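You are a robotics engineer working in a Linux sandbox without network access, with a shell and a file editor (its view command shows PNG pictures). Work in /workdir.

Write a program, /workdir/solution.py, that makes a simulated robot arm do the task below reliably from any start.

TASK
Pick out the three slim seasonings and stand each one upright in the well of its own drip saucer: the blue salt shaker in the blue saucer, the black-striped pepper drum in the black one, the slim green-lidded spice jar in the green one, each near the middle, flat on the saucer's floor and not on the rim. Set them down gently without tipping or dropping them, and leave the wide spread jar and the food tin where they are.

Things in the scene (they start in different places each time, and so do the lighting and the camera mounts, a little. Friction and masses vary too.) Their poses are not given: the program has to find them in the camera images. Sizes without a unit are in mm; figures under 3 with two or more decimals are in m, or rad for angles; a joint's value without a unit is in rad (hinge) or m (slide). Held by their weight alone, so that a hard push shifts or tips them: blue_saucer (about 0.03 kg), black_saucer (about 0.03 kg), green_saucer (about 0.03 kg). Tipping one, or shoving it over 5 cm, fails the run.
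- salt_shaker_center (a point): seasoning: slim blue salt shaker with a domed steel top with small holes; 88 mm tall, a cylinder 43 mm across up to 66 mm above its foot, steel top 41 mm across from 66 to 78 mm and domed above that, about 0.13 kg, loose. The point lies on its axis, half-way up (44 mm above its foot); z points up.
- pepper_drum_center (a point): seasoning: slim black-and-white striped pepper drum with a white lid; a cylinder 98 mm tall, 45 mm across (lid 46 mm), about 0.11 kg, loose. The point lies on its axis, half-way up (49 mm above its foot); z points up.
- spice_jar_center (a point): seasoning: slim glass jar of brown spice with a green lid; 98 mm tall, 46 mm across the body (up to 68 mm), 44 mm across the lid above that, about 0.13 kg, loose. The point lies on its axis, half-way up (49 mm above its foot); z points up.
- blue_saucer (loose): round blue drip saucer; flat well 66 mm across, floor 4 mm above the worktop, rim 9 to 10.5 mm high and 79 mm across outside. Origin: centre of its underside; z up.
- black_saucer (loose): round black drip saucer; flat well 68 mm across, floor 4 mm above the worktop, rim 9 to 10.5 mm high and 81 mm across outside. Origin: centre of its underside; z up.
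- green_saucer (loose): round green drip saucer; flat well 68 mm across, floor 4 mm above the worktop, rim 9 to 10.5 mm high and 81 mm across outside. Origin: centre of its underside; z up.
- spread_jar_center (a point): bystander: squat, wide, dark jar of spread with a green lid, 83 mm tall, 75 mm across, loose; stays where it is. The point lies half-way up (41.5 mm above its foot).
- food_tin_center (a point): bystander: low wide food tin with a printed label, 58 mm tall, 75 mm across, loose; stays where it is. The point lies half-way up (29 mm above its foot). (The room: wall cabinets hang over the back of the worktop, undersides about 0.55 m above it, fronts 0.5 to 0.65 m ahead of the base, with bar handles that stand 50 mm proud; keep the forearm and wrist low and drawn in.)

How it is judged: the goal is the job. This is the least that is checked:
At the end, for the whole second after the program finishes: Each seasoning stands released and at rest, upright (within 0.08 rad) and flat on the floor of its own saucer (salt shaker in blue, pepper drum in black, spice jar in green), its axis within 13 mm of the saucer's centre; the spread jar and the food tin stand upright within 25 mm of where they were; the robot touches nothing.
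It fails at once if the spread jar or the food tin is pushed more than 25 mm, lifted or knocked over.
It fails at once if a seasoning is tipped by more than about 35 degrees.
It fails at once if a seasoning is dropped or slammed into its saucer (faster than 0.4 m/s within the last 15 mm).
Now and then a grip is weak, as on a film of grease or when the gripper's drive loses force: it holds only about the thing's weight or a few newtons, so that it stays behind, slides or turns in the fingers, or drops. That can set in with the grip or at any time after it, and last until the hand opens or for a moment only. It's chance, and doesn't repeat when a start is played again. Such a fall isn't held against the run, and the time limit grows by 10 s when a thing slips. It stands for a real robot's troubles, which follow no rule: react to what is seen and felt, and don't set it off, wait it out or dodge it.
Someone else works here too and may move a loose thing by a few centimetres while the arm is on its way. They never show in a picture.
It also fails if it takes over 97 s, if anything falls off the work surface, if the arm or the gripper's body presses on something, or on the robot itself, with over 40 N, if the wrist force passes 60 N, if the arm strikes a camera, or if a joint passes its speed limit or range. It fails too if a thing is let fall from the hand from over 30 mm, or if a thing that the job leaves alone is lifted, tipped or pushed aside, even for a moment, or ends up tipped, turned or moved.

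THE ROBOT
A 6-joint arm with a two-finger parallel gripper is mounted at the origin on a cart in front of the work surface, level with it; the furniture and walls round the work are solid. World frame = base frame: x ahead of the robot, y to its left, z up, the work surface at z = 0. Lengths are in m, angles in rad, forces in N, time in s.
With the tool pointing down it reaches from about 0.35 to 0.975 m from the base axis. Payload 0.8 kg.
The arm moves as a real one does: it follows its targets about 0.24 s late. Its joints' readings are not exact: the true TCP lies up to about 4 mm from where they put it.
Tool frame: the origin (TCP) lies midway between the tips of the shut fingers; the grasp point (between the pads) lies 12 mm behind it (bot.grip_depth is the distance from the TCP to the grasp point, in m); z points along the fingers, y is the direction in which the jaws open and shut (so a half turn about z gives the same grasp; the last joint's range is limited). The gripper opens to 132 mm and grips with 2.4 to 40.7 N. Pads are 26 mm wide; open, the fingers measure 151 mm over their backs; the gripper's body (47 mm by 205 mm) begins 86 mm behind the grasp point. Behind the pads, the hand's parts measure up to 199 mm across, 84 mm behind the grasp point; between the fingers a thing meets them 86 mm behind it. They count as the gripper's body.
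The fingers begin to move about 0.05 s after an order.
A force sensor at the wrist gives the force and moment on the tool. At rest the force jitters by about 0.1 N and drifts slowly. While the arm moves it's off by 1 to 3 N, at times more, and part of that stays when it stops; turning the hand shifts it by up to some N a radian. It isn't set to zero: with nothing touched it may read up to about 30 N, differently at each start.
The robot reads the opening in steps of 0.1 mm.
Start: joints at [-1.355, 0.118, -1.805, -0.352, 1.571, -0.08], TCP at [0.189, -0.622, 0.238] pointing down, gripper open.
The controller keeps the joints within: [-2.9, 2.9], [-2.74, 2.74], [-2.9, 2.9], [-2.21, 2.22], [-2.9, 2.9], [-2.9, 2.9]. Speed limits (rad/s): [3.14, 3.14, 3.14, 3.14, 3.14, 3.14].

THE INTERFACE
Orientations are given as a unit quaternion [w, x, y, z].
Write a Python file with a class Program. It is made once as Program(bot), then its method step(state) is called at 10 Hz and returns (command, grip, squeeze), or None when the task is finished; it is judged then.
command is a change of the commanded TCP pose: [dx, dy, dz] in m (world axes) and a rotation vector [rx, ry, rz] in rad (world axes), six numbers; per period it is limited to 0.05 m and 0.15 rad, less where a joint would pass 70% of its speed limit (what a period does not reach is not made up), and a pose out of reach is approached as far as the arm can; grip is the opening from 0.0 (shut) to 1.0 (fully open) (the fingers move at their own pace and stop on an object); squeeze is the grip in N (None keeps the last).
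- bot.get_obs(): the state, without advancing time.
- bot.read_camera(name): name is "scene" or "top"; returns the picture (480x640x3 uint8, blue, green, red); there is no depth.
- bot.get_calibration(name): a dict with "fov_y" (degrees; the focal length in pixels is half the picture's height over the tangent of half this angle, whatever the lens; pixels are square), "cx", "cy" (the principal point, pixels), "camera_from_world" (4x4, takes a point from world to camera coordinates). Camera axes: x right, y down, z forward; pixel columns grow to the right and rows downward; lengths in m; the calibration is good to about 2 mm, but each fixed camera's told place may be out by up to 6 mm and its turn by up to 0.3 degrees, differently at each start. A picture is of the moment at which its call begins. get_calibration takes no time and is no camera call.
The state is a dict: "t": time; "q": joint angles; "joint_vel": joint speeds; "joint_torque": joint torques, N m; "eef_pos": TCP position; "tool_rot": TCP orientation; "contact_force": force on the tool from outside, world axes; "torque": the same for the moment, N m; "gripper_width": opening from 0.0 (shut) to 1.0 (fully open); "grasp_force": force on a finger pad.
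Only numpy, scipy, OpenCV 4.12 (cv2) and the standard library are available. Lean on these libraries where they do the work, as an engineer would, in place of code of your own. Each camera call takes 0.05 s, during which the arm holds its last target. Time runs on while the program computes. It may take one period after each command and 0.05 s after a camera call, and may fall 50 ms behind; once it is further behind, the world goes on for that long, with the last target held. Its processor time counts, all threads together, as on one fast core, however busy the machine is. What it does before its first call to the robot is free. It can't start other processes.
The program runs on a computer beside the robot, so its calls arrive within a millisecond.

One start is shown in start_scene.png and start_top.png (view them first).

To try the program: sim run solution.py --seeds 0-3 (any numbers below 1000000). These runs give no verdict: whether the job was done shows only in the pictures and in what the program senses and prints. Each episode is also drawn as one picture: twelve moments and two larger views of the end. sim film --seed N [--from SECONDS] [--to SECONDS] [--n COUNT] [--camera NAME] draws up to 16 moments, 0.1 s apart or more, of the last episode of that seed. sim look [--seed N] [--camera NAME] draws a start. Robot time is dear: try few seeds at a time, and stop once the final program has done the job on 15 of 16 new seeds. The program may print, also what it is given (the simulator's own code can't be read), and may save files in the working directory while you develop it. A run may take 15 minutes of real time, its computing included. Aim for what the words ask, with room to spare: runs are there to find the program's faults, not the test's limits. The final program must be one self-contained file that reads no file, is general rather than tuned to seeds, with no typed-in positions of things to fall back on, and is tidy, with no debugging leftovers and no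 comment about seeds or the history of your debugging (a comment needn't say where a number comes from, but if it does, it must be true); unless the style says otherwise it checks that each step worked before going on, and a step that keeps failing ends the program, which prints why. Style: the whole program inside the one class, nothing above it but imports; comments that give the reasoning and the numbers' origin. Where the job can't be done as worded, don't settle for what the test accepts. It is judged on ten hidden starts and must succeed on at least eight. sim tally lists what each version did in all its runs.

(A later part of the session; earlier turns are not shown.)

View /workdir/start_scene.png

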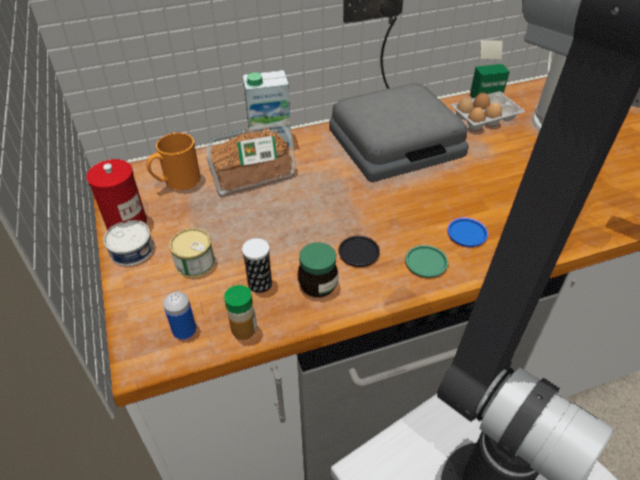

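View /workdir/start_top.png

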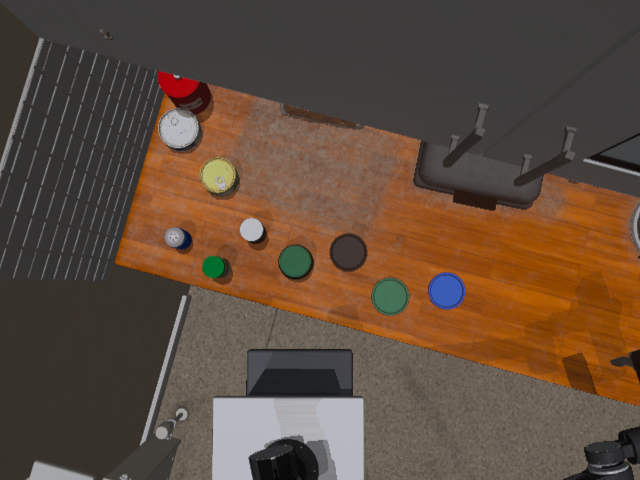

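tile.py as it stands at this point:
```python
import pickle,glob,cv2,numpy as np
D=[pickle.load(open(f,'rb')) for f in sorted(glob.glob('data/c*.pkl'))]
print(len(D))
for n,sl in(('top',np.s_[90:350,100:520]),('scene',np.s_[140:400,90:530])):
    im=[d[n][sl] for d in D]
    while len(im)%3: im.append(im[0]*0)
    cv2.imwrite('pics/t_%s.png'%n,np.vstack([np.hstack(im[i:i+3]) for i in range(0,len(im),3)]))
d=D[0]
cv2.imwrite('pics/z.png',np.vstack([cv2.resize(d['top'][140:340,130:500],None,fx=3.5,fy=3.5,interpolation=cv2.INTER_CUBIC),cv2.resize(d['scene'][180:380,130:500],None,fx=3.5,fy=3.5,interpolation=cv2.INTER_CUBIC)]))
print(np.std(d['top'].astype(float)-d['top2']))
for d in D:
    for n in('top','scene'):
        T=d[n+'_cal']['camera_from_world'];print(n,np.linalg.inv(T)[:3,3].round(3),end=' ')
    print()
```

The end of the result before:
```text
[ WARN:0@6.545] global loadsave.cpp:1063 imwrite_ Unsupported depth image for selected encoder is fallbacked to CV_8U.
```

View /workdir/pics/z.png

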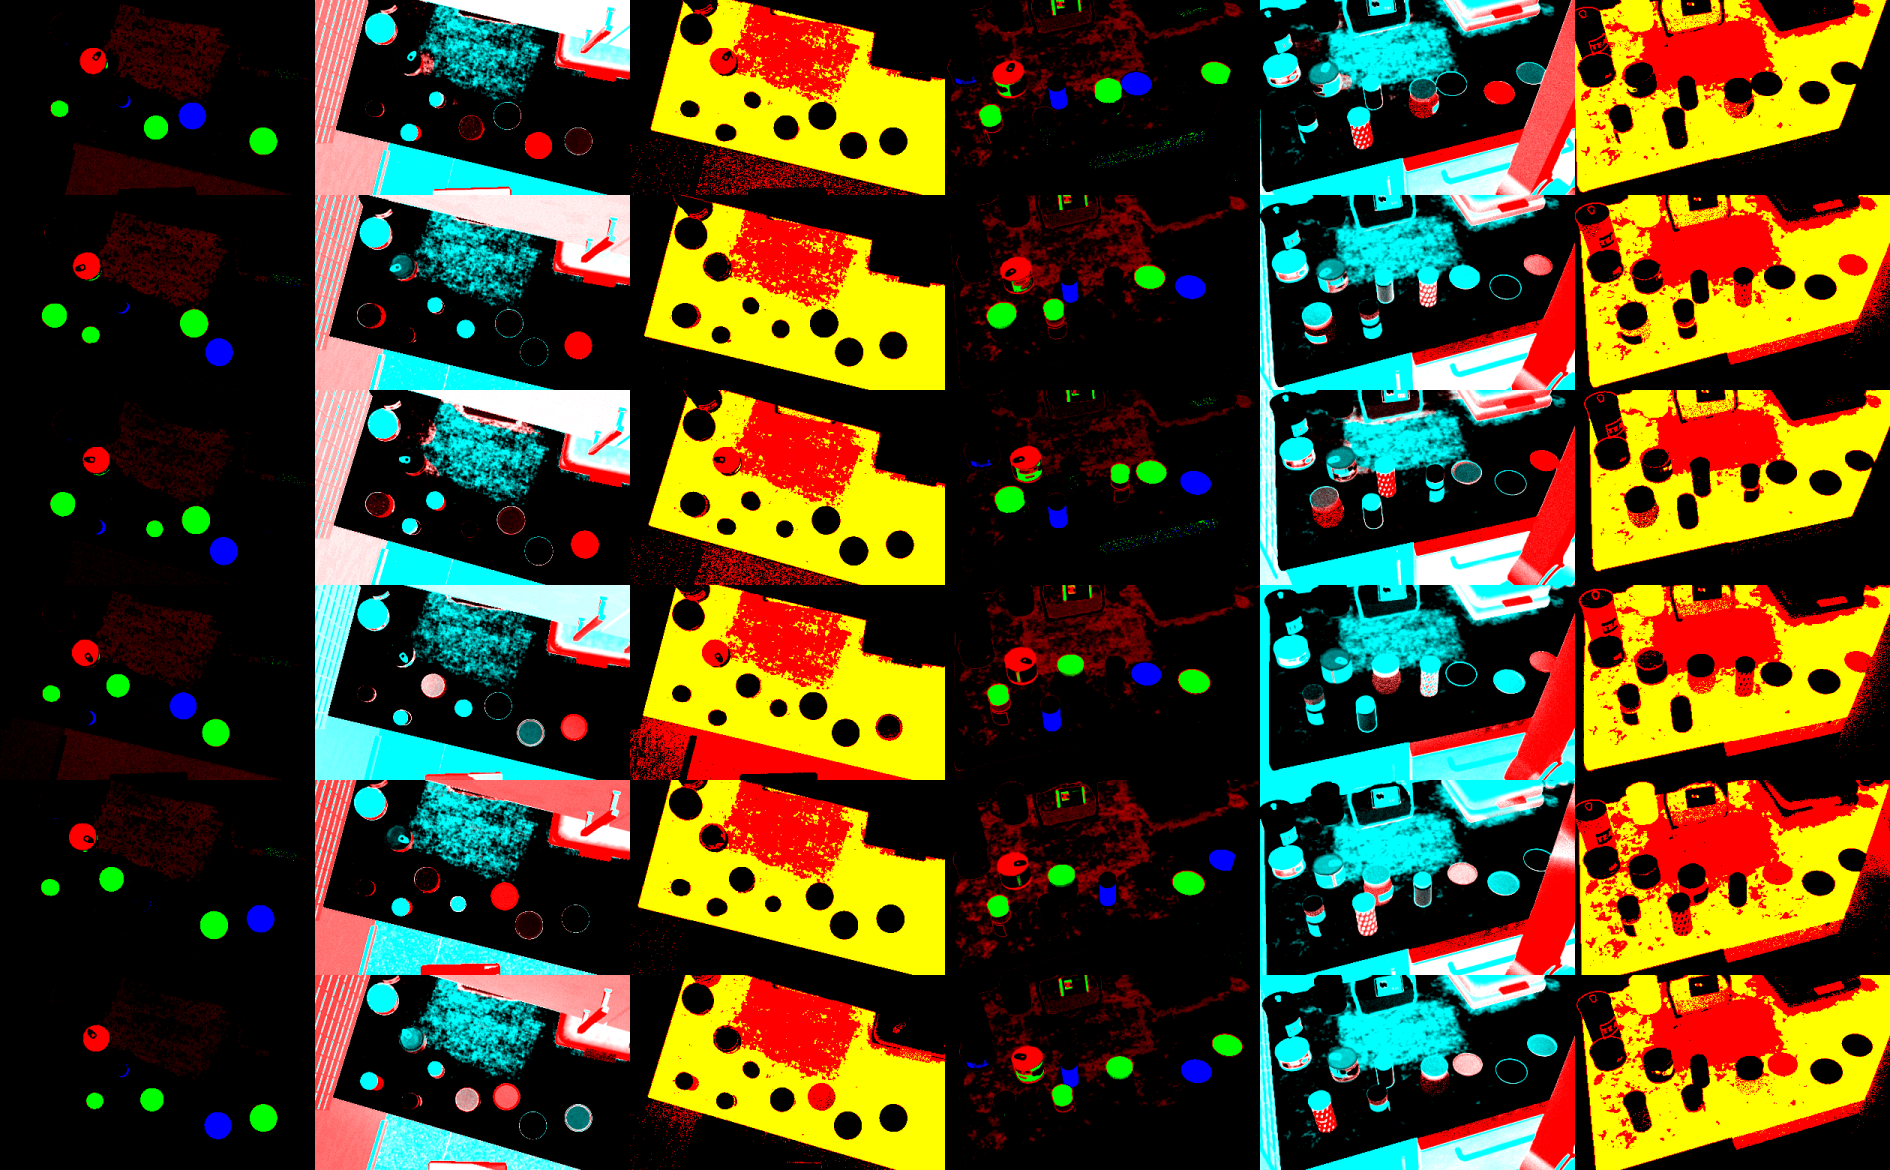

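```bash
cd /workdir; cat > solution.py <<'E'
from types import SimpleNamespace

import cv2
import numpy as np
from scipy import ndimage, optimize, sparse
from scipy.sparse.csgraph import dijkstra
from scipy.spatial.transform import Rotation


class Program:
    """Stands three seasonings in their saucers.

    Everything is found by matching its known outline in both cameras. Each
    seasoning is gripped from above and carried just clear of the worktop,
    round the other things, so that it has no height to fall from. Cameras,
    fingers and wrist force are watched all the way; when anything is amiss the
    seasoning is set down, and the job is planned anew from a fresh look.

    The job is a generator that yields one command per period. Places on the
    worktop are complex numbers x + iy; yaw is the bearing of the jaw axis.
    """

    # Outer radius and height are from the task. `mark` is the plain-coloured
    # part that is looked for: (colour, radius, lower z, upper z). Lid sizes that
    # the task does not give were fitted to pictures. `side` is the colour below
    # the mark, where that stands out from the wood.
    THINGS = {
        "salt": dict(radius=0.0215, height=0.088, mark=("pale", 0.0205, 0.066, 0.080), side="blue"),
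        "pepper": dict(radius=0.023, height=0.098, mark=("pale", 0.023, 0.090, 0.098), side="grey"),
        "spice": dict(radius=0.023, height=0.098, mark=("green", 0.022, 0.078, 0.098)),
        "spread jar": dict(radius=0.0375, height=0.083, mark=("green", 0.034, 0.067, 0.083)),
        "food tin": dict(radius=0.0375, height=0.058, mark=("yellow", 0.037, 0.056, 0.058)),
        "blue saucer": dict(radius=0.0395, height=0.0105, mark=("blue", 0.0395, 0.005, 0.010)),
        "black saucer": dict(radius=0.0405, height=0.0105, mark=("dark", 0.0405, 0.005, 0.010)),
        "green saucer": dict(radius=0.0405, height=0.0105, mark=("green", 0.0405, 0.005, 0.010)),
    }
    SAUCER_OF = {"salt": "blue saucer", "pepper": "black saucer", "spice": "green saucer"}
    SAUCERS = tuple(SAUCER_OF.values())
    WELL_FLOOR = 0.004

    # The hand, from the task: full opening, and half sizes of its body.
    FULL_OPENING = 0.132
    BODY_LONG, BODY_WIDE = 0.1025, 0.0235
    OPENING = 0.084      # 19 mm to spare each side of the widest seasoning
    SQUEEZE = 25.0       # N, some twenty times a seasoning's weight
    GRASP_HEIGHT = 0.053  # above the centre of mass, pads still below the lids
    HOVER = 0.130        # TCP height: 28 mm over a seasoning standing in a saucer
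    LIFT = 0.018         # foot height in the carry: 7.5 mm over a saucer's rim
    MIN_REACH = 0.37     # the task's 0.35 m, and a margin

    CELL = 0.005         # of the worktop map
    SEEN = 0.40          # share of an outline that must match to count as seen
    CENTRED = 0.007      # accepted distance from a saucer's centre; 13 mm is allowed
    TRIES = 4            # per seasoning

    def __init__(self, bot):
        self.bot = bot
        self.cameras = {name: self.camera_model(name) for name in ("top", "scene")}
        self.grasp_z = self.GRASP_HEIGHT - bot.grip_depth
        self.opening = self.OPENING
        self.places = {}     # where each thing was last seen
        self.held = None
        self.shift = 0j      # from a place as the cameras see it to the arm's own reading
        # The map covers the arm's reach ahead of the base.
        xs, ys = np.arange(0.25, 0.80, self.CELL), np.arange(-0.60, 0.60, self.CELL)
        self.grid = xs[:, None] + 1j * ys
        self.job = self.run()

    def step(self, state):
        self.state = state
        try:
            return next(self.job), self.opening / self.FULL_OPENING, self.SQUEEZE
        except StopIteration:
            return None
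        except RuntimeError as reason:
            print(f"Stopped: {reason}")
            return None

    def report(self, text):
        print(f"{self.state['t']:5.1f} s  {text}")

    # ---------------------------------------------------------------- seeing

    def camera_model(self, name):
        told = self.bot.get_calibration(name)
        focal = 240 / np.tan(np.radians(told["fov_y"]) / 2)
        lens = np.array([[focal, 0, told["cx"]], [0, focal, told["cy"]], [0, 0, 1]])
        return self.mounted(lens, np.linalg.inv(told["camera_from_world"]))

    @staticmethod
    def mounted(lens, pose):
        return SimpleNamespace(lens=lens, pose=pose, place=complex(*pose[:2, 3]),
                               matrix=(lens @ np.linalg.inv(pose)[:3]).astype(np.float32))

    @staticmethod
    def project(camera, xy, z):
        """Pixel columns and rows of the points at places xy and heights z."""
        xy, z = np.asarray(xy, np.complex64), np.asarray(z, np.float32)
        u, v, w = (a * xy.real + b * xy.imag + (c * z + d) for a, b, c, d in camera.matrix)
        return u / w, v / w

    def picture(self, name):
        """A picture, with the hand's pose at the moment it was taken."""
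        state = self.bot.get_obs()
        # The offset keeps colour ratios steady in the darkest pixels.
        image = self.bot.read_camera(name).astype(np.float32) + 10
        return SimpleNamespace(name=name, image=image, log=cv2.log(image), colours={},
                               xy=complex(*state["eef_pos"][:2]), z=state["eef_pos"][2],
                               yaw=self.yaw_of(state))

    def pictures(self):
        return [self.picture(name) for name in self.cameras]

    @staticmethod
    def colour(view, name):
        """How well each pixel fits a colour, 0 to 1.

        Channel ratios hold through shade and dim light. The bounds were read
        off pictures under differing lighting.
        """
        def ramp(value, zero, one):
            return np.clip((value - zero) / (one - zero), 0, 1)

        def grey():
            return ramp(b / r, 0.52, 0.66) * ramp(np.maximum(g, b) / r, 1.4, 1.25)

        if name not in view.colours:
            b, g, r = cv2.split(view.image)
            view.colours[name] = {
                "blue": lambda: ramp(b / np.maximum(r, g), 1.15, 1.35),
                "green": lambda: ramp(g / np.maximum(r, b), 1.05, 1.17),
                "yellow": lambda: ramp(g / r, 0.70, 0.78) * ramp(b / g, 0.88, 0.78) * ramp(g / r, 1.2, 1.1),
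                "grey": grey,
                "pale": lambda: grey() * ramp(g, 50, 75),
                "dark": lambda: grey() * ramp(g, 125, 100),
            }[name]()
        return view.colours[name]

    def cover(self, mask, camera, footprint, low, high):
        """Blanks the picture of an upright prism in a mask."""
        u, v = self.project(camera, np.tile(footprint, 2), np.repeat([low, high], len(footprint)))
        cv2.fillConvexPoly(mask, cv2.convexHull(np.rint(np.c_[u, v]).astype(np.int32)), 0)

    @staticmethod
    def circle(count):
        return np.exp(2j * np.pi * (np.arange(count) + 0.5) / count)

    def unhidden(self, view, name):
        """Mask of the pixels where neither the hand nor another thing hides `name`."""
        camera = self.cameras[view.name]
        mask = np.ones(view.image.shape[:2], np.float32)
        # The tops of the hand's body and of the wrist were estimated from pictures.
        corners = self.BODY_LONG * np.array([1, 1, -1, -1]) + self.BODY_WIDE * np.array([1j, -1j, 1j, -1j])
        self.cover(mask, camera, view.xy + corners * np.exp(1j * view.yaw), view.z + 0.096, view.z + 0.18)
        self.cover(mask, camera, view.xy + 0.03 * self.circle(12), view.z + 0.18, view.z + 0.28)
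        own_range = abs(self.places.get(name, camera.place) - camera.place)
        for other, place in self.places.items():
            if other == name or other in self.SAUCERS:
                continue
            if name in self.SAUCERS or abs(place - camera.place) < own_range:
                foot, thing = 0.0, self.THINGS[other]
                if other == self.held:
                    place, foot = view.xy - self.shift, view.z - self.grasp_z
                self.cover(mask, camera, place + thing["radius"] * self.circle(16), foot, foot + thing["height"])
        return mask

    def outline(self, name, oblique):
        """Pairs of probes astride a thing's outline: (colour, inner, outer, z).

        They are laid out for a camera on the positive real axis, which sees
        the near half of a cylinder's lower edge and the far half of its upper.
        """
        gap = 0.0028   # about 1.5 pixels, the width of a blurred edge
        thing, ring = self.THINGS[name], self.circle(28)
        colour, radius, low, high = thing["mark"]
        parts = [(colour, radius, ring, np.where(ring.real > 0, low, high))]
        if oblique and "side" in thing:
            near = ring[ring.real > 0.3]
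            normals = np.r_[near, np.repeat([1j, -1j], 6)]
            heights = np.r_[np.zeros(len(near)), np.tile(np.linspace(0.005, low - 0.005, 6), 2)]
            parts.append((thing["side"], thing["radius"], normals, heights))
        return [(c, (r - gap) * n, (r + gap) * n, z) for c, r, n, z in parts]

    def match(self, view, name, places, foot, mask):
        """For each trial place, how much of the outline shows as an edge of the right colour."""
        camera = self.cameras[view.name]
        centres = places.reshape(-1, 1).astype(np.complex64)
        facing = (camera.place - centres) / (abs(camera.place - centres) + 1e-6)
        hits = []
        for colour, inner, outer, z in self.outline(name, view.name == "scene"):
            inside = self.project(camera, centres + facing * inner.astype(np.complex64), z + foot)
            outside = self.project(camera, centres + facing * outer.astype(np.complex64), z + foot)
            step = cv2.remap(view.log, *inside, cv2.INTER_LINEAR) - cv2.remap(view.log, *outside, cv2.INTER_LINEAR)
            contrast = np.einsum("ijk,ijk->ij", step, step)
            # Saturates, so that a few strong edges cannot outvote a whole outline.
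            edge = contrast / (contrast + 0.12)
            hits.append(edge * cv2.remap(self.colour(view, colour) * mask, *inside, cv2.INTER_LINEAR))
        return np.hstack(hits).mean(axis=1)

    def find(self, views, name, near, reach, foot=0.0):
        """The best place for a thing within `reach` of `near`, and its best view's score."""
        masks = [self.unhidden(view, name) for view in views]
        for span, pitch in ((reach, 0.003), (0.0045, 0.00075)):
            line = np.arange(-span, span + pitch / 2, pitch)
            places = (near + line[:, None] + 1j * line).ravel()
            scores = np.array([self.match(v, name, places, foot, m) for v, m in zip(views, masks)])
            total = (scores ** 2).sum(axis=0)   # squared: a clear view outweighs a poor one
            near = places[total.argmax()]
        # The peak is flat, so its centre is steadier than its highest point.
        weights = np.maximum(total - 0.8 * total.max(), 0) + 1e-9
        return complex(np.average(places, weights=weights)), scores[:, total.argmax()].max()

    def foot_height(self, name):
        """Height of what a thing stands on."""
        in_well = name in self.SAUCER_OF and any(
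            abs(self.places[name] - self.places[saucer]) < 0.02 for saucer in self.SAUCERS)
        return self.WELL_FLOOR if in_well else 0.0

    def track(self, views, name, reach=0.06):
        """Updates a thing's place if it can be seen; returns whether it was."""
        known, foot = self.places[name], self.foot_height(name)
        place, score = self.find(views, name, known, 0.006, foot)
        if score < 0.7:
            # It is partly hidden or has moved. Only a clearly better match says it moved.
            other, other_score = self.find(views, name, known, reach, foot)
            if other_score > max(score + 0.1, self.SEEN):
                place, score = other, other_score
        if score >= self.SEEN:
            self.places[name] = place
        return score >= self.SEEN

    def survey(self):
        """Maps the worktop and finds everything on it, the arm being out of the way."""
        views = self.pictures()
        worktop, bare = self.map_worktop(views[0])
        trials = self.grid[worktop]
        sightings = {}
        for name in self.THINGS:
            # Shortlist from above; the side view then tells look-alikes apart by height.
            scores = self.match(views[0], name, trials, 0.0, 1.0)
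            options = []
            for _ in range(3):
                peak = trials[scores.argmax()]
                scores[abs(trials - peak) < 0.03] = 0
                above, above_score = self.find(views[:1], name, peak, 0.006)
                beside, beside_score = self.find(views[1:], name, above, 0.021)
                options.append((above_score + 0.7 * beside_score, above, above_score, beside, beside_score))
            _, above, above_score, beside, beside_score = max(options, key=lambda option: option[0])
            if above_score < self.SEEN:
                raise RuntimeError(f"the {name} is nowhere to be seen")
            sightings[name] = (above, beside if beside_score > 0.55 else None)
        self.reconcile_cameras({name: pair for name, pair in sightings.items() if pair[1] is not None})
        self.places = {name: self.find(views, name, pair[0], 0.015)[0] for name, pair in sightings.items()}
        self.map_obstacles(worktop, bare)

    def reconcile_cameras(self, sightings):
        """Nudges both camera poses, within their stated errors, until they agree.

        This averages their errors, and a thing keeps its place when it passes
        from one camera's sight to the other's.
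        """
        if len(sightings) < 4:
            raise RuntimeError("the two cameras do not show the same things")
        told = list(self.cameras.values())
        places = np.array(list(sightings.values())).T
        heights = np.array([np.mean(self.THINGS[name]["mark"][2:]) for name in sightings])
        pixels = [np.array(self.project(camera, xy, heights)) for camera, xy in zip(told, places)]

        def nudged(camera, change):
            # In standard deviations: half of the task's 6 mm and 0.3 degrees.
            pose = camera.pose.copy()
            pose[:3, 3] += 0.003 * change[:3]
            pose[:3, :3] = Rotation.from_rotvec(np.radians(0.15) * change[3:]).as_matrix() @ pose[:3, :3]
            return self.mounted(camera.lens, pose)

        def on_worktop(camera, uv):
            rays = camera.pose[:3, :3] @ np.linalg.solve(camera.lens, np.vstack([uv, np.ones(len(heights))]))
            return camera.pose[:2, 3:] + rays[:2] * (heights - camera.pose[2, 3]) / rays[2]

        def misfit(change):
            a, b = (on_worktop(nudged(c, d), uv) for c, d, uv in zip(told, change.reshape(2, 6), pixels))
            return np.r_[(a - b).ravel() / 0.001, change]

        change = optimize.least_squares(misfit, np.zeros(12), loss="soft_l1", f_scale=2.0).x
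        self.cameras = {name: nudged(c, d) for name, c, d in zip(self.cameras, told, change.reshape(2, 6))}

    def map_worktop(self, view):
        """Map cells on the worktop, and cells that show bare wood, stained or not."""
        pixels = self.project(self.cameras["top"], self.grid, 0.0)
        b, g, r = cv2.split(cv2.remap(cv2.blur(view.image, (3, 3)), *pixels, cv2.INTER_LINEAR))
        bare = (r > 1.1 * g) & (g > 0.95 * b) & (r < 2.8 * g)
        labels, count = ndimage.label(ndimage.binary_opening(bare & (r > 1.35 * g) & (g > 1.3 * b)))
        if count == 0:
            raise RuntimeError("the worktop is nowhere to be seen")
        wood = labels == 1 + np.bincount(labels.ravel())[1:].argmax()
        hull = cv2.convexHull(cv2.findNonZero(wood.astype(np.uint8)))
        return cv2.fillConvexPoly(np.zeros(wood.shape, np.uint8), hull, 1) > 0, bare

    def map_obstacles(self, worktop, bare):
        """Distance maps to the worktop's edge and to whatever may be tall.

        Walls and unknown clutter count as tall; only the air in front of the
        worktop is open.
        """
        camera = self.cameras["top"]
        unexplained = np.ones((480, 640), np.float32)
        for name, place in self.places.items():
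            thing = self.THINGS[name]
            self.cover(unexplained, camera, place + (thing["radius"] + 0.008) * self.circle(16), 0, thing["height"])
        unexplained = cv2.remap(unexplained, *self.project(camera, self.grid, 0.0), cv2.INTER_NEAREST) > 0
        clutter = ndimage.binary_opening(worktop & ~bare & unexplained, np.ones((4, 4)))
        in_front = (worktop.cumsum(axis=0) == 0) & worktop.any(axis=0)
        self.to_tall = ndimage.distance_transform_edt((worktop | in_front) & ~clutter) * self.CELL
        self.to_edge = ndimage.distance_transform_edt(worktop) * self.CELL

    # -------------------------------------------------------------- planning

    def lookup(self, field, places):
        cells = (np.atleast_1d(places) - self.grid[0, 0]) / self.CELL
        return ndimage.map_coordinates(field, [cells.real, cells.imag], order=1, mode="nearest")

    def room(self, places, name):
        """Distance from places to the nearest standing thing other than `name`."""
        return np.min([abs(places - place) - self.THINGS[other]["radius"]
                       for other, place in self.places.items()
                       if other != name and other not in self.SAUCERS], axis=0)

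    def body_room(self, place, yaws):
        """Clearance between the hand's body and anything tall, for each yaw."""
        rim = self.BODY_LONG * np.linspace(-1, 1, 9)[:, None] + self.BODY_WIDE * np.array([1j, -1j])
        return self.lookup(self.to_tall, place + np.exp(1j * np.atleast_1d(yaws))[:, None] * rim.ravel()).min(axis=1)

    def choose_yaw(self, name, place):
        """A yaw that keeps hand and open fingers clear and lets the side camera see between them."""
        # The last joint is at the middle of its range with the jaws across the
        # arm; a quarter turn each way covers every grasp.
        yaws = np.angle(place) - np.pi / 2 + np.linspace(-np.pi / 2, np.pi / 2, 61)
        backs = (self.OPENING / 2 + 0.01) * np.array([[1], [-1]]) + 0.013 * np.array([1j, 0, -1j])
        fingers = self.room(place + np.exp(1j * yaws)[:, None] * backs.ravel(), name).min(axis=1)
        body = self.body_room(place, yaws)
        blocking = np.cos(yaws - np.angle(place - self.cameras["scene"].place)) ** 2
        cost = (blocking + 0.05 * abs(yaws - yaws.mean())
                + 100 * np.maximum(0.022 - fingers, 0) + 100 * np.maximum(0.028 - body, 0))
        best = cost.argmin()
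        return yaws[best], min(fingers[best], body[best])

    def route(self, name, start):
        """Cheapest low route from `start` to a seasoning's saucer.

        Returns its cost, its points 5 mm apart, and its least clearance.
        """
        saucer = self.SAUCER_OF[name]

        def lack(distance, wanted):
            return np.clip(1 - distance / wanted, 0, None) ** 2

        def clearance(places):
            # The seasoning with the fingers on it fits in a radius of 35 mm.
            return np.minimum(self.room(places, name), self.lookup(self.to_tall, places)) - 0.035

        cost = (1 + 60 * lack(clearance(self.grid), 0.035) + 1000 * (clearance(self.grid) < 0.008)
                + 60 * lack(self.to_edge, 0.055) + 30 * lack(self.to_tall, 0.15)
                + 1000 * (abs(self.grid) < self.MIN_REACH))
        for other in self.SAUCERS:
            if other != saucer:   # it may pass over a saucer, but could not be set down there
                cost += 30 * lack(abs(self.grid - self.places[other]), 0.09)
        cells, cost = self.grid[::2, ::2], cost[::2, ::2].ravel()
        index = np.arange(cells.size).reshape(cells.shape)
        links = [(index[:-1], index[1:]), (index[:, :-1], index[:, 1:]),
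                 (index[:-1, :-1], index[1:, 1:]), (index[:-1, 1:], index[1:, :-1])]
        a, b = (np.concatenate([link[end].ravel() for link in links]) for end in (0, 1))
        cells = cells.ravel()
        graph = sparse.csr_matrix((abs(cells[a] - cells[b]) * (cost[a] + cost[b]) / 2, (a, b)), (cells.size,) * 2)
        first, last = abs(cells - start).argmin(), abs(cells - self.places[saucer]).argmin()
        totals, onward = dijkstra(graph, directed=False, indices=last, return_predecessors=True)
        chain = [first]
        while chain[-1] != last:
            chain.append(onward[chain[-1]])
        points = np.r_[start, cells[chain[1:-1]], self.places[saucer]]
        points = ndimage.gaussian_filter1d(points, 1.5, mode="nearest")
        points = np.r_[start, points, self.places[saucer]]
        along = np.r_[0, abs(np.diff(points)).cumsum()]
        points = np.interp(np.linspace(0, along[-1], 2 + int(along[-1] / 0.005)), along, points)
        # The ends are given; only a squeeze between them makes a route unfit.
        between = np.minimum(abs(points - start), abs(points - points[-1])) > 0.02
        return totals[first], points, clearance(points)[between].min(initial=1.0)

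    # ---------------------------------------------------------------- moving

    @staticmethod
    def yaw_of(state):
        jaws = Rotation.from_quat(state["tool_rot"], scalar_first=True).apply([0, 1, 0])
        # Counted so that the yaws in use do not wrap round.
        return np.angle(complex(*jaws[:2]) * 1j) - np.pi / 2

    def tcp(self):
        x, y, z = self.state["eef_pos"]
        return complex(x, y), z

    def width(self):
        return self.state["gripper_width"] * self.FULL_OPENING

    def command(self, xy, z, yaw):
        """The command that moves the arm's target to this pose."""
        move = xy - self.xy
        change = np.array([move.real, move.imag, z - self.z, 0, 0, yaw - self.yaw])
        self.xy, self.z, self.yaw = xy, z, yaw
        return change

    def wait(self, periods):
        for _ in range(periods):
            yield np.zeros(6)

    def move(self, xy=None, z=None, yaw=None, stride=0.035, alarm=None):
        """Eases to a pose, at most `stride` a period; stops and returns what `alarm` raises."""
        start = (self.xy, self.z, self.yaw)
        goal = [old if new is None else new for old, new in zip(start, (xy, z, yaw))]
        distance = np.hypot(abs(goal[0] - start[0]), goal[1] - start[1])
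        periods = int(np.ceil(1.5 * max(distance / stride, abs(goal[2] - start[2]) / 0.13, 0.1)))
        for u in np.linspace(0, 1, periods + 1)[1:]:
            share = u * u * (3 - 2 * u)
            yield self.command(*(a + (b - a) * share for a, b in zip(start, goal)))
            trouble = alarm and alarm()
            if trouble:
                yield self.command(*self.tcp(), self.yaw)
                return trouble
        return None

    def travel(self, xy, yaw):
        """Moves at hover height. Near a wall the hand turns only where it has room to."""
        yield from self.move(z=max(self.z, self.HOVER))
        shares = np.linspace(0, 1, 21)
        room = [self.body_room(self.xy + (xy - self.xy) * s, self.yaw + (yaw - self.yaw) * s)[0] for s in shares]
        if min(room) < min(room[0], room[-1], 0.025) - 0.004:
            line = self.xy + (xy - self.xy) * shares
            free = self.lookup(self.to_tall, line)
            turn_at = line[np.minimum(free, 0.13).argmax()]
            yield from self.move(turn_at)
            yield from self.move(yaw=yaw)
        yield from self.move(xy, self.HOVER, yaw)
        yield from self.settle()

    def settle(self, tolerance=0.002):
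        """Waits for the lagging arm to come to rest at its target."""
        for _ in range(12):
            yield from self.wait(1)
            xy, z = self.tcp()
            if np.hypot(abs(xy - self.xy), z - self.z) < tolerance:
                return
        if np.hypot(abs(xy - self.xy), z - self.z) > 0.008:
            raise RuntimeError("the arm does not reach its target")

    def rest_force(self):
        """The wrist's reading at rest; it has no zero of its own."""
        readings = []
        for _ in range(2):
            yield from self.wait(1)
            readings.append(self.state["contact_force"])
        return np.mean(readings, axis=0)

    def bumped(self, rest):
        # Above the 1 to 3 N that motion alone causes.
        return np.linalg.norm(self.state["contact_force"] - rest) > 5.0

    # --------------------------------------------------------------- the job

    def run(self):
        (self.xy, self.z), self.yaw = self.tcp(), self.yaw_of(self.state)
        self.survey()
        tries = dict.fromkeys(self.SAUCER_OF, 0)
        waiting = list(self.SAUCER_OF)
        while waiting:
            # The one with the easiest way out goes first and clears the way for the rest.
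            name = min(waiting, key=lambda name: self.route(name, self.places[name])[0])
            if tries[name] == self.TRIES:
                raise RuntimeError(f"the {name} is not in its saucer after {self.TRIES} tries")
            tries[name] += 1
            trouble = yield from self.pick(name)
            if not trouble:
                trouble = yield from self.deliver(name)
            if trouble:
                self.report(f"{name}: {trouble}")
            yield from self.let_go()
            yield from self.inspect(name)
            errors = {n: abs(self.places[n] - self.places[saucer]) for n, saucer in self.SAUCER_OF.items()}
            waiting = [n for n in errors if errors[n] > self.CENTRED]
            self.report(f"{name} stands {1000 * errors[name]:.1f} mm from the centre of its saucer")
        self.report("all three stand in their saucers")

    def pick(self, name):
        """Grips a seasoning, following it if it is moved. Returns what went wrong, if anything."""
        for _ in range(5):
            aim = self.places[name]
            yaw, room = self.choose_yaw(name, aim)
            if room < 0.004:
                raise RuntimeError(f"there is no room for the hand round the {name}")
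            yield from self.travel(aim + self.shift, yaw)
            views = self.pictures()
            for thing in self.THINGS:
                if abs(self.places[thing] - aim) < 0.16:
                    self.track(views, thing)
            if abs(self.places[name] - aim) > 0.006 or self.choose_yaw(name, aim)[1] < room - 0.01:
                self.report(f"{name}: things have moved, aiming again")
                continue
            rest = self.state["contact_force"]

            def alarm():
                self.track([self.picture("scene")], name)
                return self.bumped(rest) or abs(self.places[name] - aim) > 0.009

            foot = self.foot_height(name)
            trouble = yield from self.move(z=self.grasp_z + foot, stride=0.018, alarm=alarm)
            if not trouble:
                yield from self.settle()
                if not alarm():
                    break
            self.report(f"{name}: moved or touched on the way down, aiming again")
        else:
            return "it could not be reached"

        self.opening = 0.0
        for _ in range(12):
            before = self.width()
            yield from self.wait(1)
            if before < self.OPENING - 0.01 and abs(before - self.width()) < 0.0003:
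                break
        if abs(self.width() - 2 * self.THINGS[name]["radius"]) > 0.005:
            return f"the fingers shut to {1000 * self.width():.0f} mm"
        # The fingers have centred it, which shows the cameras' error along the jaw axis.
        xy, z = self.tcp()
        seen, score = self.find([self.picture("scene")], name, aim, 0.015, foot)
        self.held = name
        self.grip = SimpleNamespace(width=self.width(), z=z - foot, offset=xy - aim, measured=score >= self.SEEN)
        if self.grip.measured:
            self.grip.offset = xy - seen
            jaws = np.exp(1j * self.yaw)
            self.shift += jaws * ((self.grip.offset - self.shift) / jaws).real
        return None

    def check_grip(self, view):
        """Says what is wrong with the held seasoning, if anything."""
        if abs(self.width() - self.grip.width) > 0.003:
            return "it has shifted between the fingers"
        if self.state["grasp_force"] < 0.4 * self.SQUEEZE:
            return "the grip has gone weak"
        if view.name == "scene":
            # Sliding down, tilting and staying behind all move its picture off the hand's.
            expected = view.xy - self.grip.offset
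            seen, score = self.find([view], self.held, expected, 0.03, view.z - self.grip.z)
            if score >= self.SEEN and abs(seen - expected) > 0.008:
                return "it is slipping"
        return None

    def deliver(self, name):
        """Carries the held seasoning to its saucer and lowers it in. Returns what went wrong."""
        saucer = self.SAUCER_OF[name]
        trouble = yield from self.move(z=self.grip.z + self.LIFT, stride=0.008)
        yield from self.settle(0.003)
        trouble = self.check_grip(self.picture("scene"))
        for _ in range(5):
            if trouble:
                break
            trouble = yield from self.carry(name)
            if not trouble and abs(self.xy - self.grip.offset - self.places[saucer]) < 0.003:
                break
        else:
            trouble = trouble or "its saucer keeps moving"
        height = yield from self.set_down()
        self.places[name] = self.tcp()[0] - self.grip.offset
        if not trouble and height > self.WELL_FLOOR + 0.004:
            self.report(f"{name}: touched down {1000 * height:.0f} mm up")
        return trouble

    def carry(self, name):
        """Follows a route to the saucer; ends early on trouble or if the saucer is moved."""
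        saucer = self.SAUCER_OF[name]
        aim = self.places[saucer]
        _, points, clearance = self.route(name, self.xy - self.grip.offset)
        # Where no low route is wide enough it goes over the top.
        z = self.grip.z + (self.LIFT if clearance > 0.006 else self.HOVER - 0.01)
        if z > self.z + 0.001:
            yield from self.move(z=z, stride=0.02)
            yield from self.settle(0.004)
        yaw, _ = self.choose_yaw(name, aim)
        along = np.r_[0, abs(np.diff(points)).cumsum()]
        rest = self.state["contact_force"]
        done = stride = 0.0
        period = 0
        while done < along[-1] or abs(self.yaw - yaw) > 1e-6:
            # 18 mm a period is 0.12 m/s, too slow to topple it should it land on the way.
            stride = min(stride + 0.004, 0.018, 0.003 + 0.25 * (along[-1] - done))
            done += stride
            place = np.interp(done, along, points)
            turn = self.yaw + np.clip(yaw - self.yaw, -0.08, 0.08)
            here = self.tcp()[0]
            if self.body_room(here, turn)[0] < min(0.025, self.body_room(here, self.yaw)[0]) and done < along[-1]:
                turn = self.yaw
            yield self.command(place + self.grip.offset, z, turn)
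            period += 1
            view = self.picture("top" if period % 4 == 0 else "scene")
            trouble = "it met something" if self.bumped(rest) else self.check_grip(view)
            if view.name == "top":
                self.track([view], saucer)
            if trouble or abs(self.places[saucer] - aim) > 0.008:
                yield self.command(self.tcp()[0], z, self.yaw)
                return trouble
        yield from self.settle()
        views = self.pictures()
        self.track(views, saucer)
        return self.check_grip(views[1])

    def set_down(self):
        """Lowers until the wrist feels the seasoning land; returns its foot's height then."""
        if self.z > self.grip.z + self.LIFT + 0.001:
            yield from self.move(z=self.grip.z + self.LIFT, stride=0.015)
        yield from self.settle()
        rest = yield from self.rest_force()
        while self.z > self.grip.z - 0.004:
            yield self.command(self.xy, self.z - 0.001, self.yaw)
            if self.state["contact_force"][2] - rest[2] > 1.5:
                break
        z = self.tcp()[1]
        yield self.command(self.xy, z, self.yaw)
        return z - self.grip.z

    def let_go(self):
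        """Opens the hand and draws it up clear."""
        self.opening, self.held = self.OPENING, None
        for _ in range(15):
            yield from self.wait(1)
            if self.width() > self.OPENING - 0.008:
                break
        else:
            raise RuntimeError("the hand does not open")
        yield from self.move(z=self.HOVER, stride=0.025)
        yield from self.wait(2)

    def inspect(self, name):
        """Swings the hand aside and looks where everything now stands."""
        # Leftwards uncovers the most for both cameras; rightwards if the wall is near.
        for swing in (0.42, -0.42, 0.7, -0.7):
            spot = self.places[name] * np.exp(1j * swing)
            spot *= max(1, (self.MIN_REACH + 0.03) / abs(spot))
            if self.lookup(self.to_tall, spot)[0] < 0.13:
                continue
            yield from self.travel(spot, self.yaw)
            views = self.pictures()
            seen = self.track(views, name, reach=0.12)
            for other in self.THINGS:
                self.track(views, other)
            if seen:
                return
        raise RuntimeError(f"the {name} is not to be seen standing upright")
E
cat > off.py <<'E'
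import pickle,glob,cv2,numpy as np,time
from solution import Program
cv2.setNumThreads(1)
class Bot:
    grip_depth=.0115
    def __init__(s,d): s.d=d
    def get_calibration(s,n): return s.d[n+'_cal']
    def read_camera(s,n): return s.d[n]
    def get_obs(s): return s.d['obs']
D=[pickle.load(open(f,'rb')) for f in sorted(glob.glob('data/c*.pkl'))]
if __name__=='__main__':
  ims=[]
  for d in D:
    p=Program(Bot(d));c0=dict(p.cameras);t=time.time();p.survey();t=time.time()-t
    V=p.pictures();s=''
    for n,pl in p.places.items():
        a,sa=p.find(V[:1],n,pl,.01);b,sb=p.find(V[1:],n,pl,.01)
        s+=' %s %.2f %.2f (%.1f,%.1f)|'%(n[:5],sa,sb,(b-a).real*1e3,(b-a).imag*1e3)
    print('%.2f'%t,s)
    im=np.dstack([np.clip(p.to_tall*1500,0,255),np.clip(p.to_edge*3000,0,255),p.to_tall*0]).astype(np.uint8);im=cv2.resize(im,None,fx=2.5,fy=2.5)
    px=lambda z:(int((z-p.grid[0,0]).imag*500),int((z-p.grid[0,0]).real*500))
    for n,pl in p.places.items(): cv2.circle(im,px(pl),int(p.THINGS[n]['radius']*500),(0,0,255),1)
    W=list(p.SAUCER_OF);s=''
    while W:
        n=min(W,key=lambda n:p.route(n,p.places[n])[0]);W.remove(n);c,pts,cl=p.route(n,p.places[n])
        y,r=p.choose_yaw(n,p.places[n]);y2,r2=p.choose_yaw(n,pts[-1])
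        s+='   %s c%.2f L%.2f cl%.0f yaw %.0f/%.0f room %.0f/%.0f'%(n,c,len(pts)*.005,cl*1e3,np.degrees(y),np.degrees(y2),r*1e3,r2*1e3)
        cv2.polylines(im,[np.array([px(z) for z in pts])],False,(0,0,0),1);cv2.line(im,px(pts[0]+.1*np.exp(1j*y)),px(pts[0]-.1*np.exp(1j*y)),(255,255,255));p.places[n]=pts[-1]
    print(s);ims.append(im[::-1,::-1])
  cv2.imwrite('pics/z.png',np.vstack([np.hstack(ims[i:i+3]) for i in range(0,12,3)]))
E
python3 off.py
```

View /workdir/pics/z.png

```text
0.93  salt 0.90 0.65 (0.7,-0.7)| peppe 0.97 0.88 (1.5,-0.9)| spice 0.98 0.95 (-1.8,0.6)| sprea 0.89 0.50 (-2.7,1.5)| food  0.70 0.54 (-6.8,-0.8)| blue  0.96 0.76 (-1.1,1.3)| black 0.90 0.56 (-1.4,2.4)| green 0.92 0.52 (-1.2,1.6)|
   salt c0.26 L0.26 cl37 yaw -108/-126 room 35/38   pepper c0.62 L0.56 cl33 yaw -106/-134 room 40/51   spice c0.74 L0.66 cl34 yaw -63/-139 room 28/60
0.75  salt 0.87 0.75 (-0.1,-0.1)| peppe 0.96 0.75 (2.7,-1.3)| spice 0.98 0.94 (-1.6,0.2)| sprea 0.91 0.52 (-1.2,-0.8)| food  0.73 0.54 (-4.6,2.3)| blue  0.97 0.83 (-0.1,0.2)| black 0.89 0.61 (-0.4,0.0)| green 0.89 0.56 (0.1,0.9)|
   pepper c0.47 L0.44 cl40 yaw -111/-137 room 31/115   spice c0.46 L0.39 cl37 yaw -109/-128 room 48/30   salt c0.76 L0.68 cl35 yaw -62/-143 room 29/65
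0.44  salt 0.92 0.68 (-0.1,-0.8)| peppe 0.97 0.81 (1.2,-0.2)| spice 0.98 0.86 (-1.0,0.8)| sprea 0.91 0.34 (11.3,-7.2)| food  0.71 0.43 (-4.1,-1.5)| blue  0.98 0.86 (-0.4,0.1)| black 0.88 0.52 (-1.5,0.2)| green 0.89 0.54 (-0.4,0.5)|
   spice c0.28 L0.27 cl34 yaw -109/-127 room 35/34   salt c0.71 L0.60 cl32 yaw -106/-140 room 32/118   pepper c0.70 L0.59 cl32 yaw -104/-134 room 28/32
Traceback (most recent call last):
  File "/workdir/off.py", line 14, in <module>
    p=Program(Bot(d));c0=dict(p.cameras);t=time.time();p.survey();t=time.time()-t
                                                       ~~~~~~~~^^
  File "/workdir/solution.py", line 252, in survey
    self.reconcile_cameras({name: pair for name, pair in sightings.items() if pair[1] is not None})
    ~~~~~~~~~~~~~~~~~~~~~~^^^^^^^^^^^^^^^^^^^^^^^^^^^^^^^^^^^^^^^^^^^^^^^^^^^^^^^^^^^^^^^^^^^^^^^^^
  File "/workdir/solution.py", line 263, in reconcile_cameras
    raise RuntimeError("the two cameras do not show the same things")
RuntimeError: the two cameras do not show the same things
```

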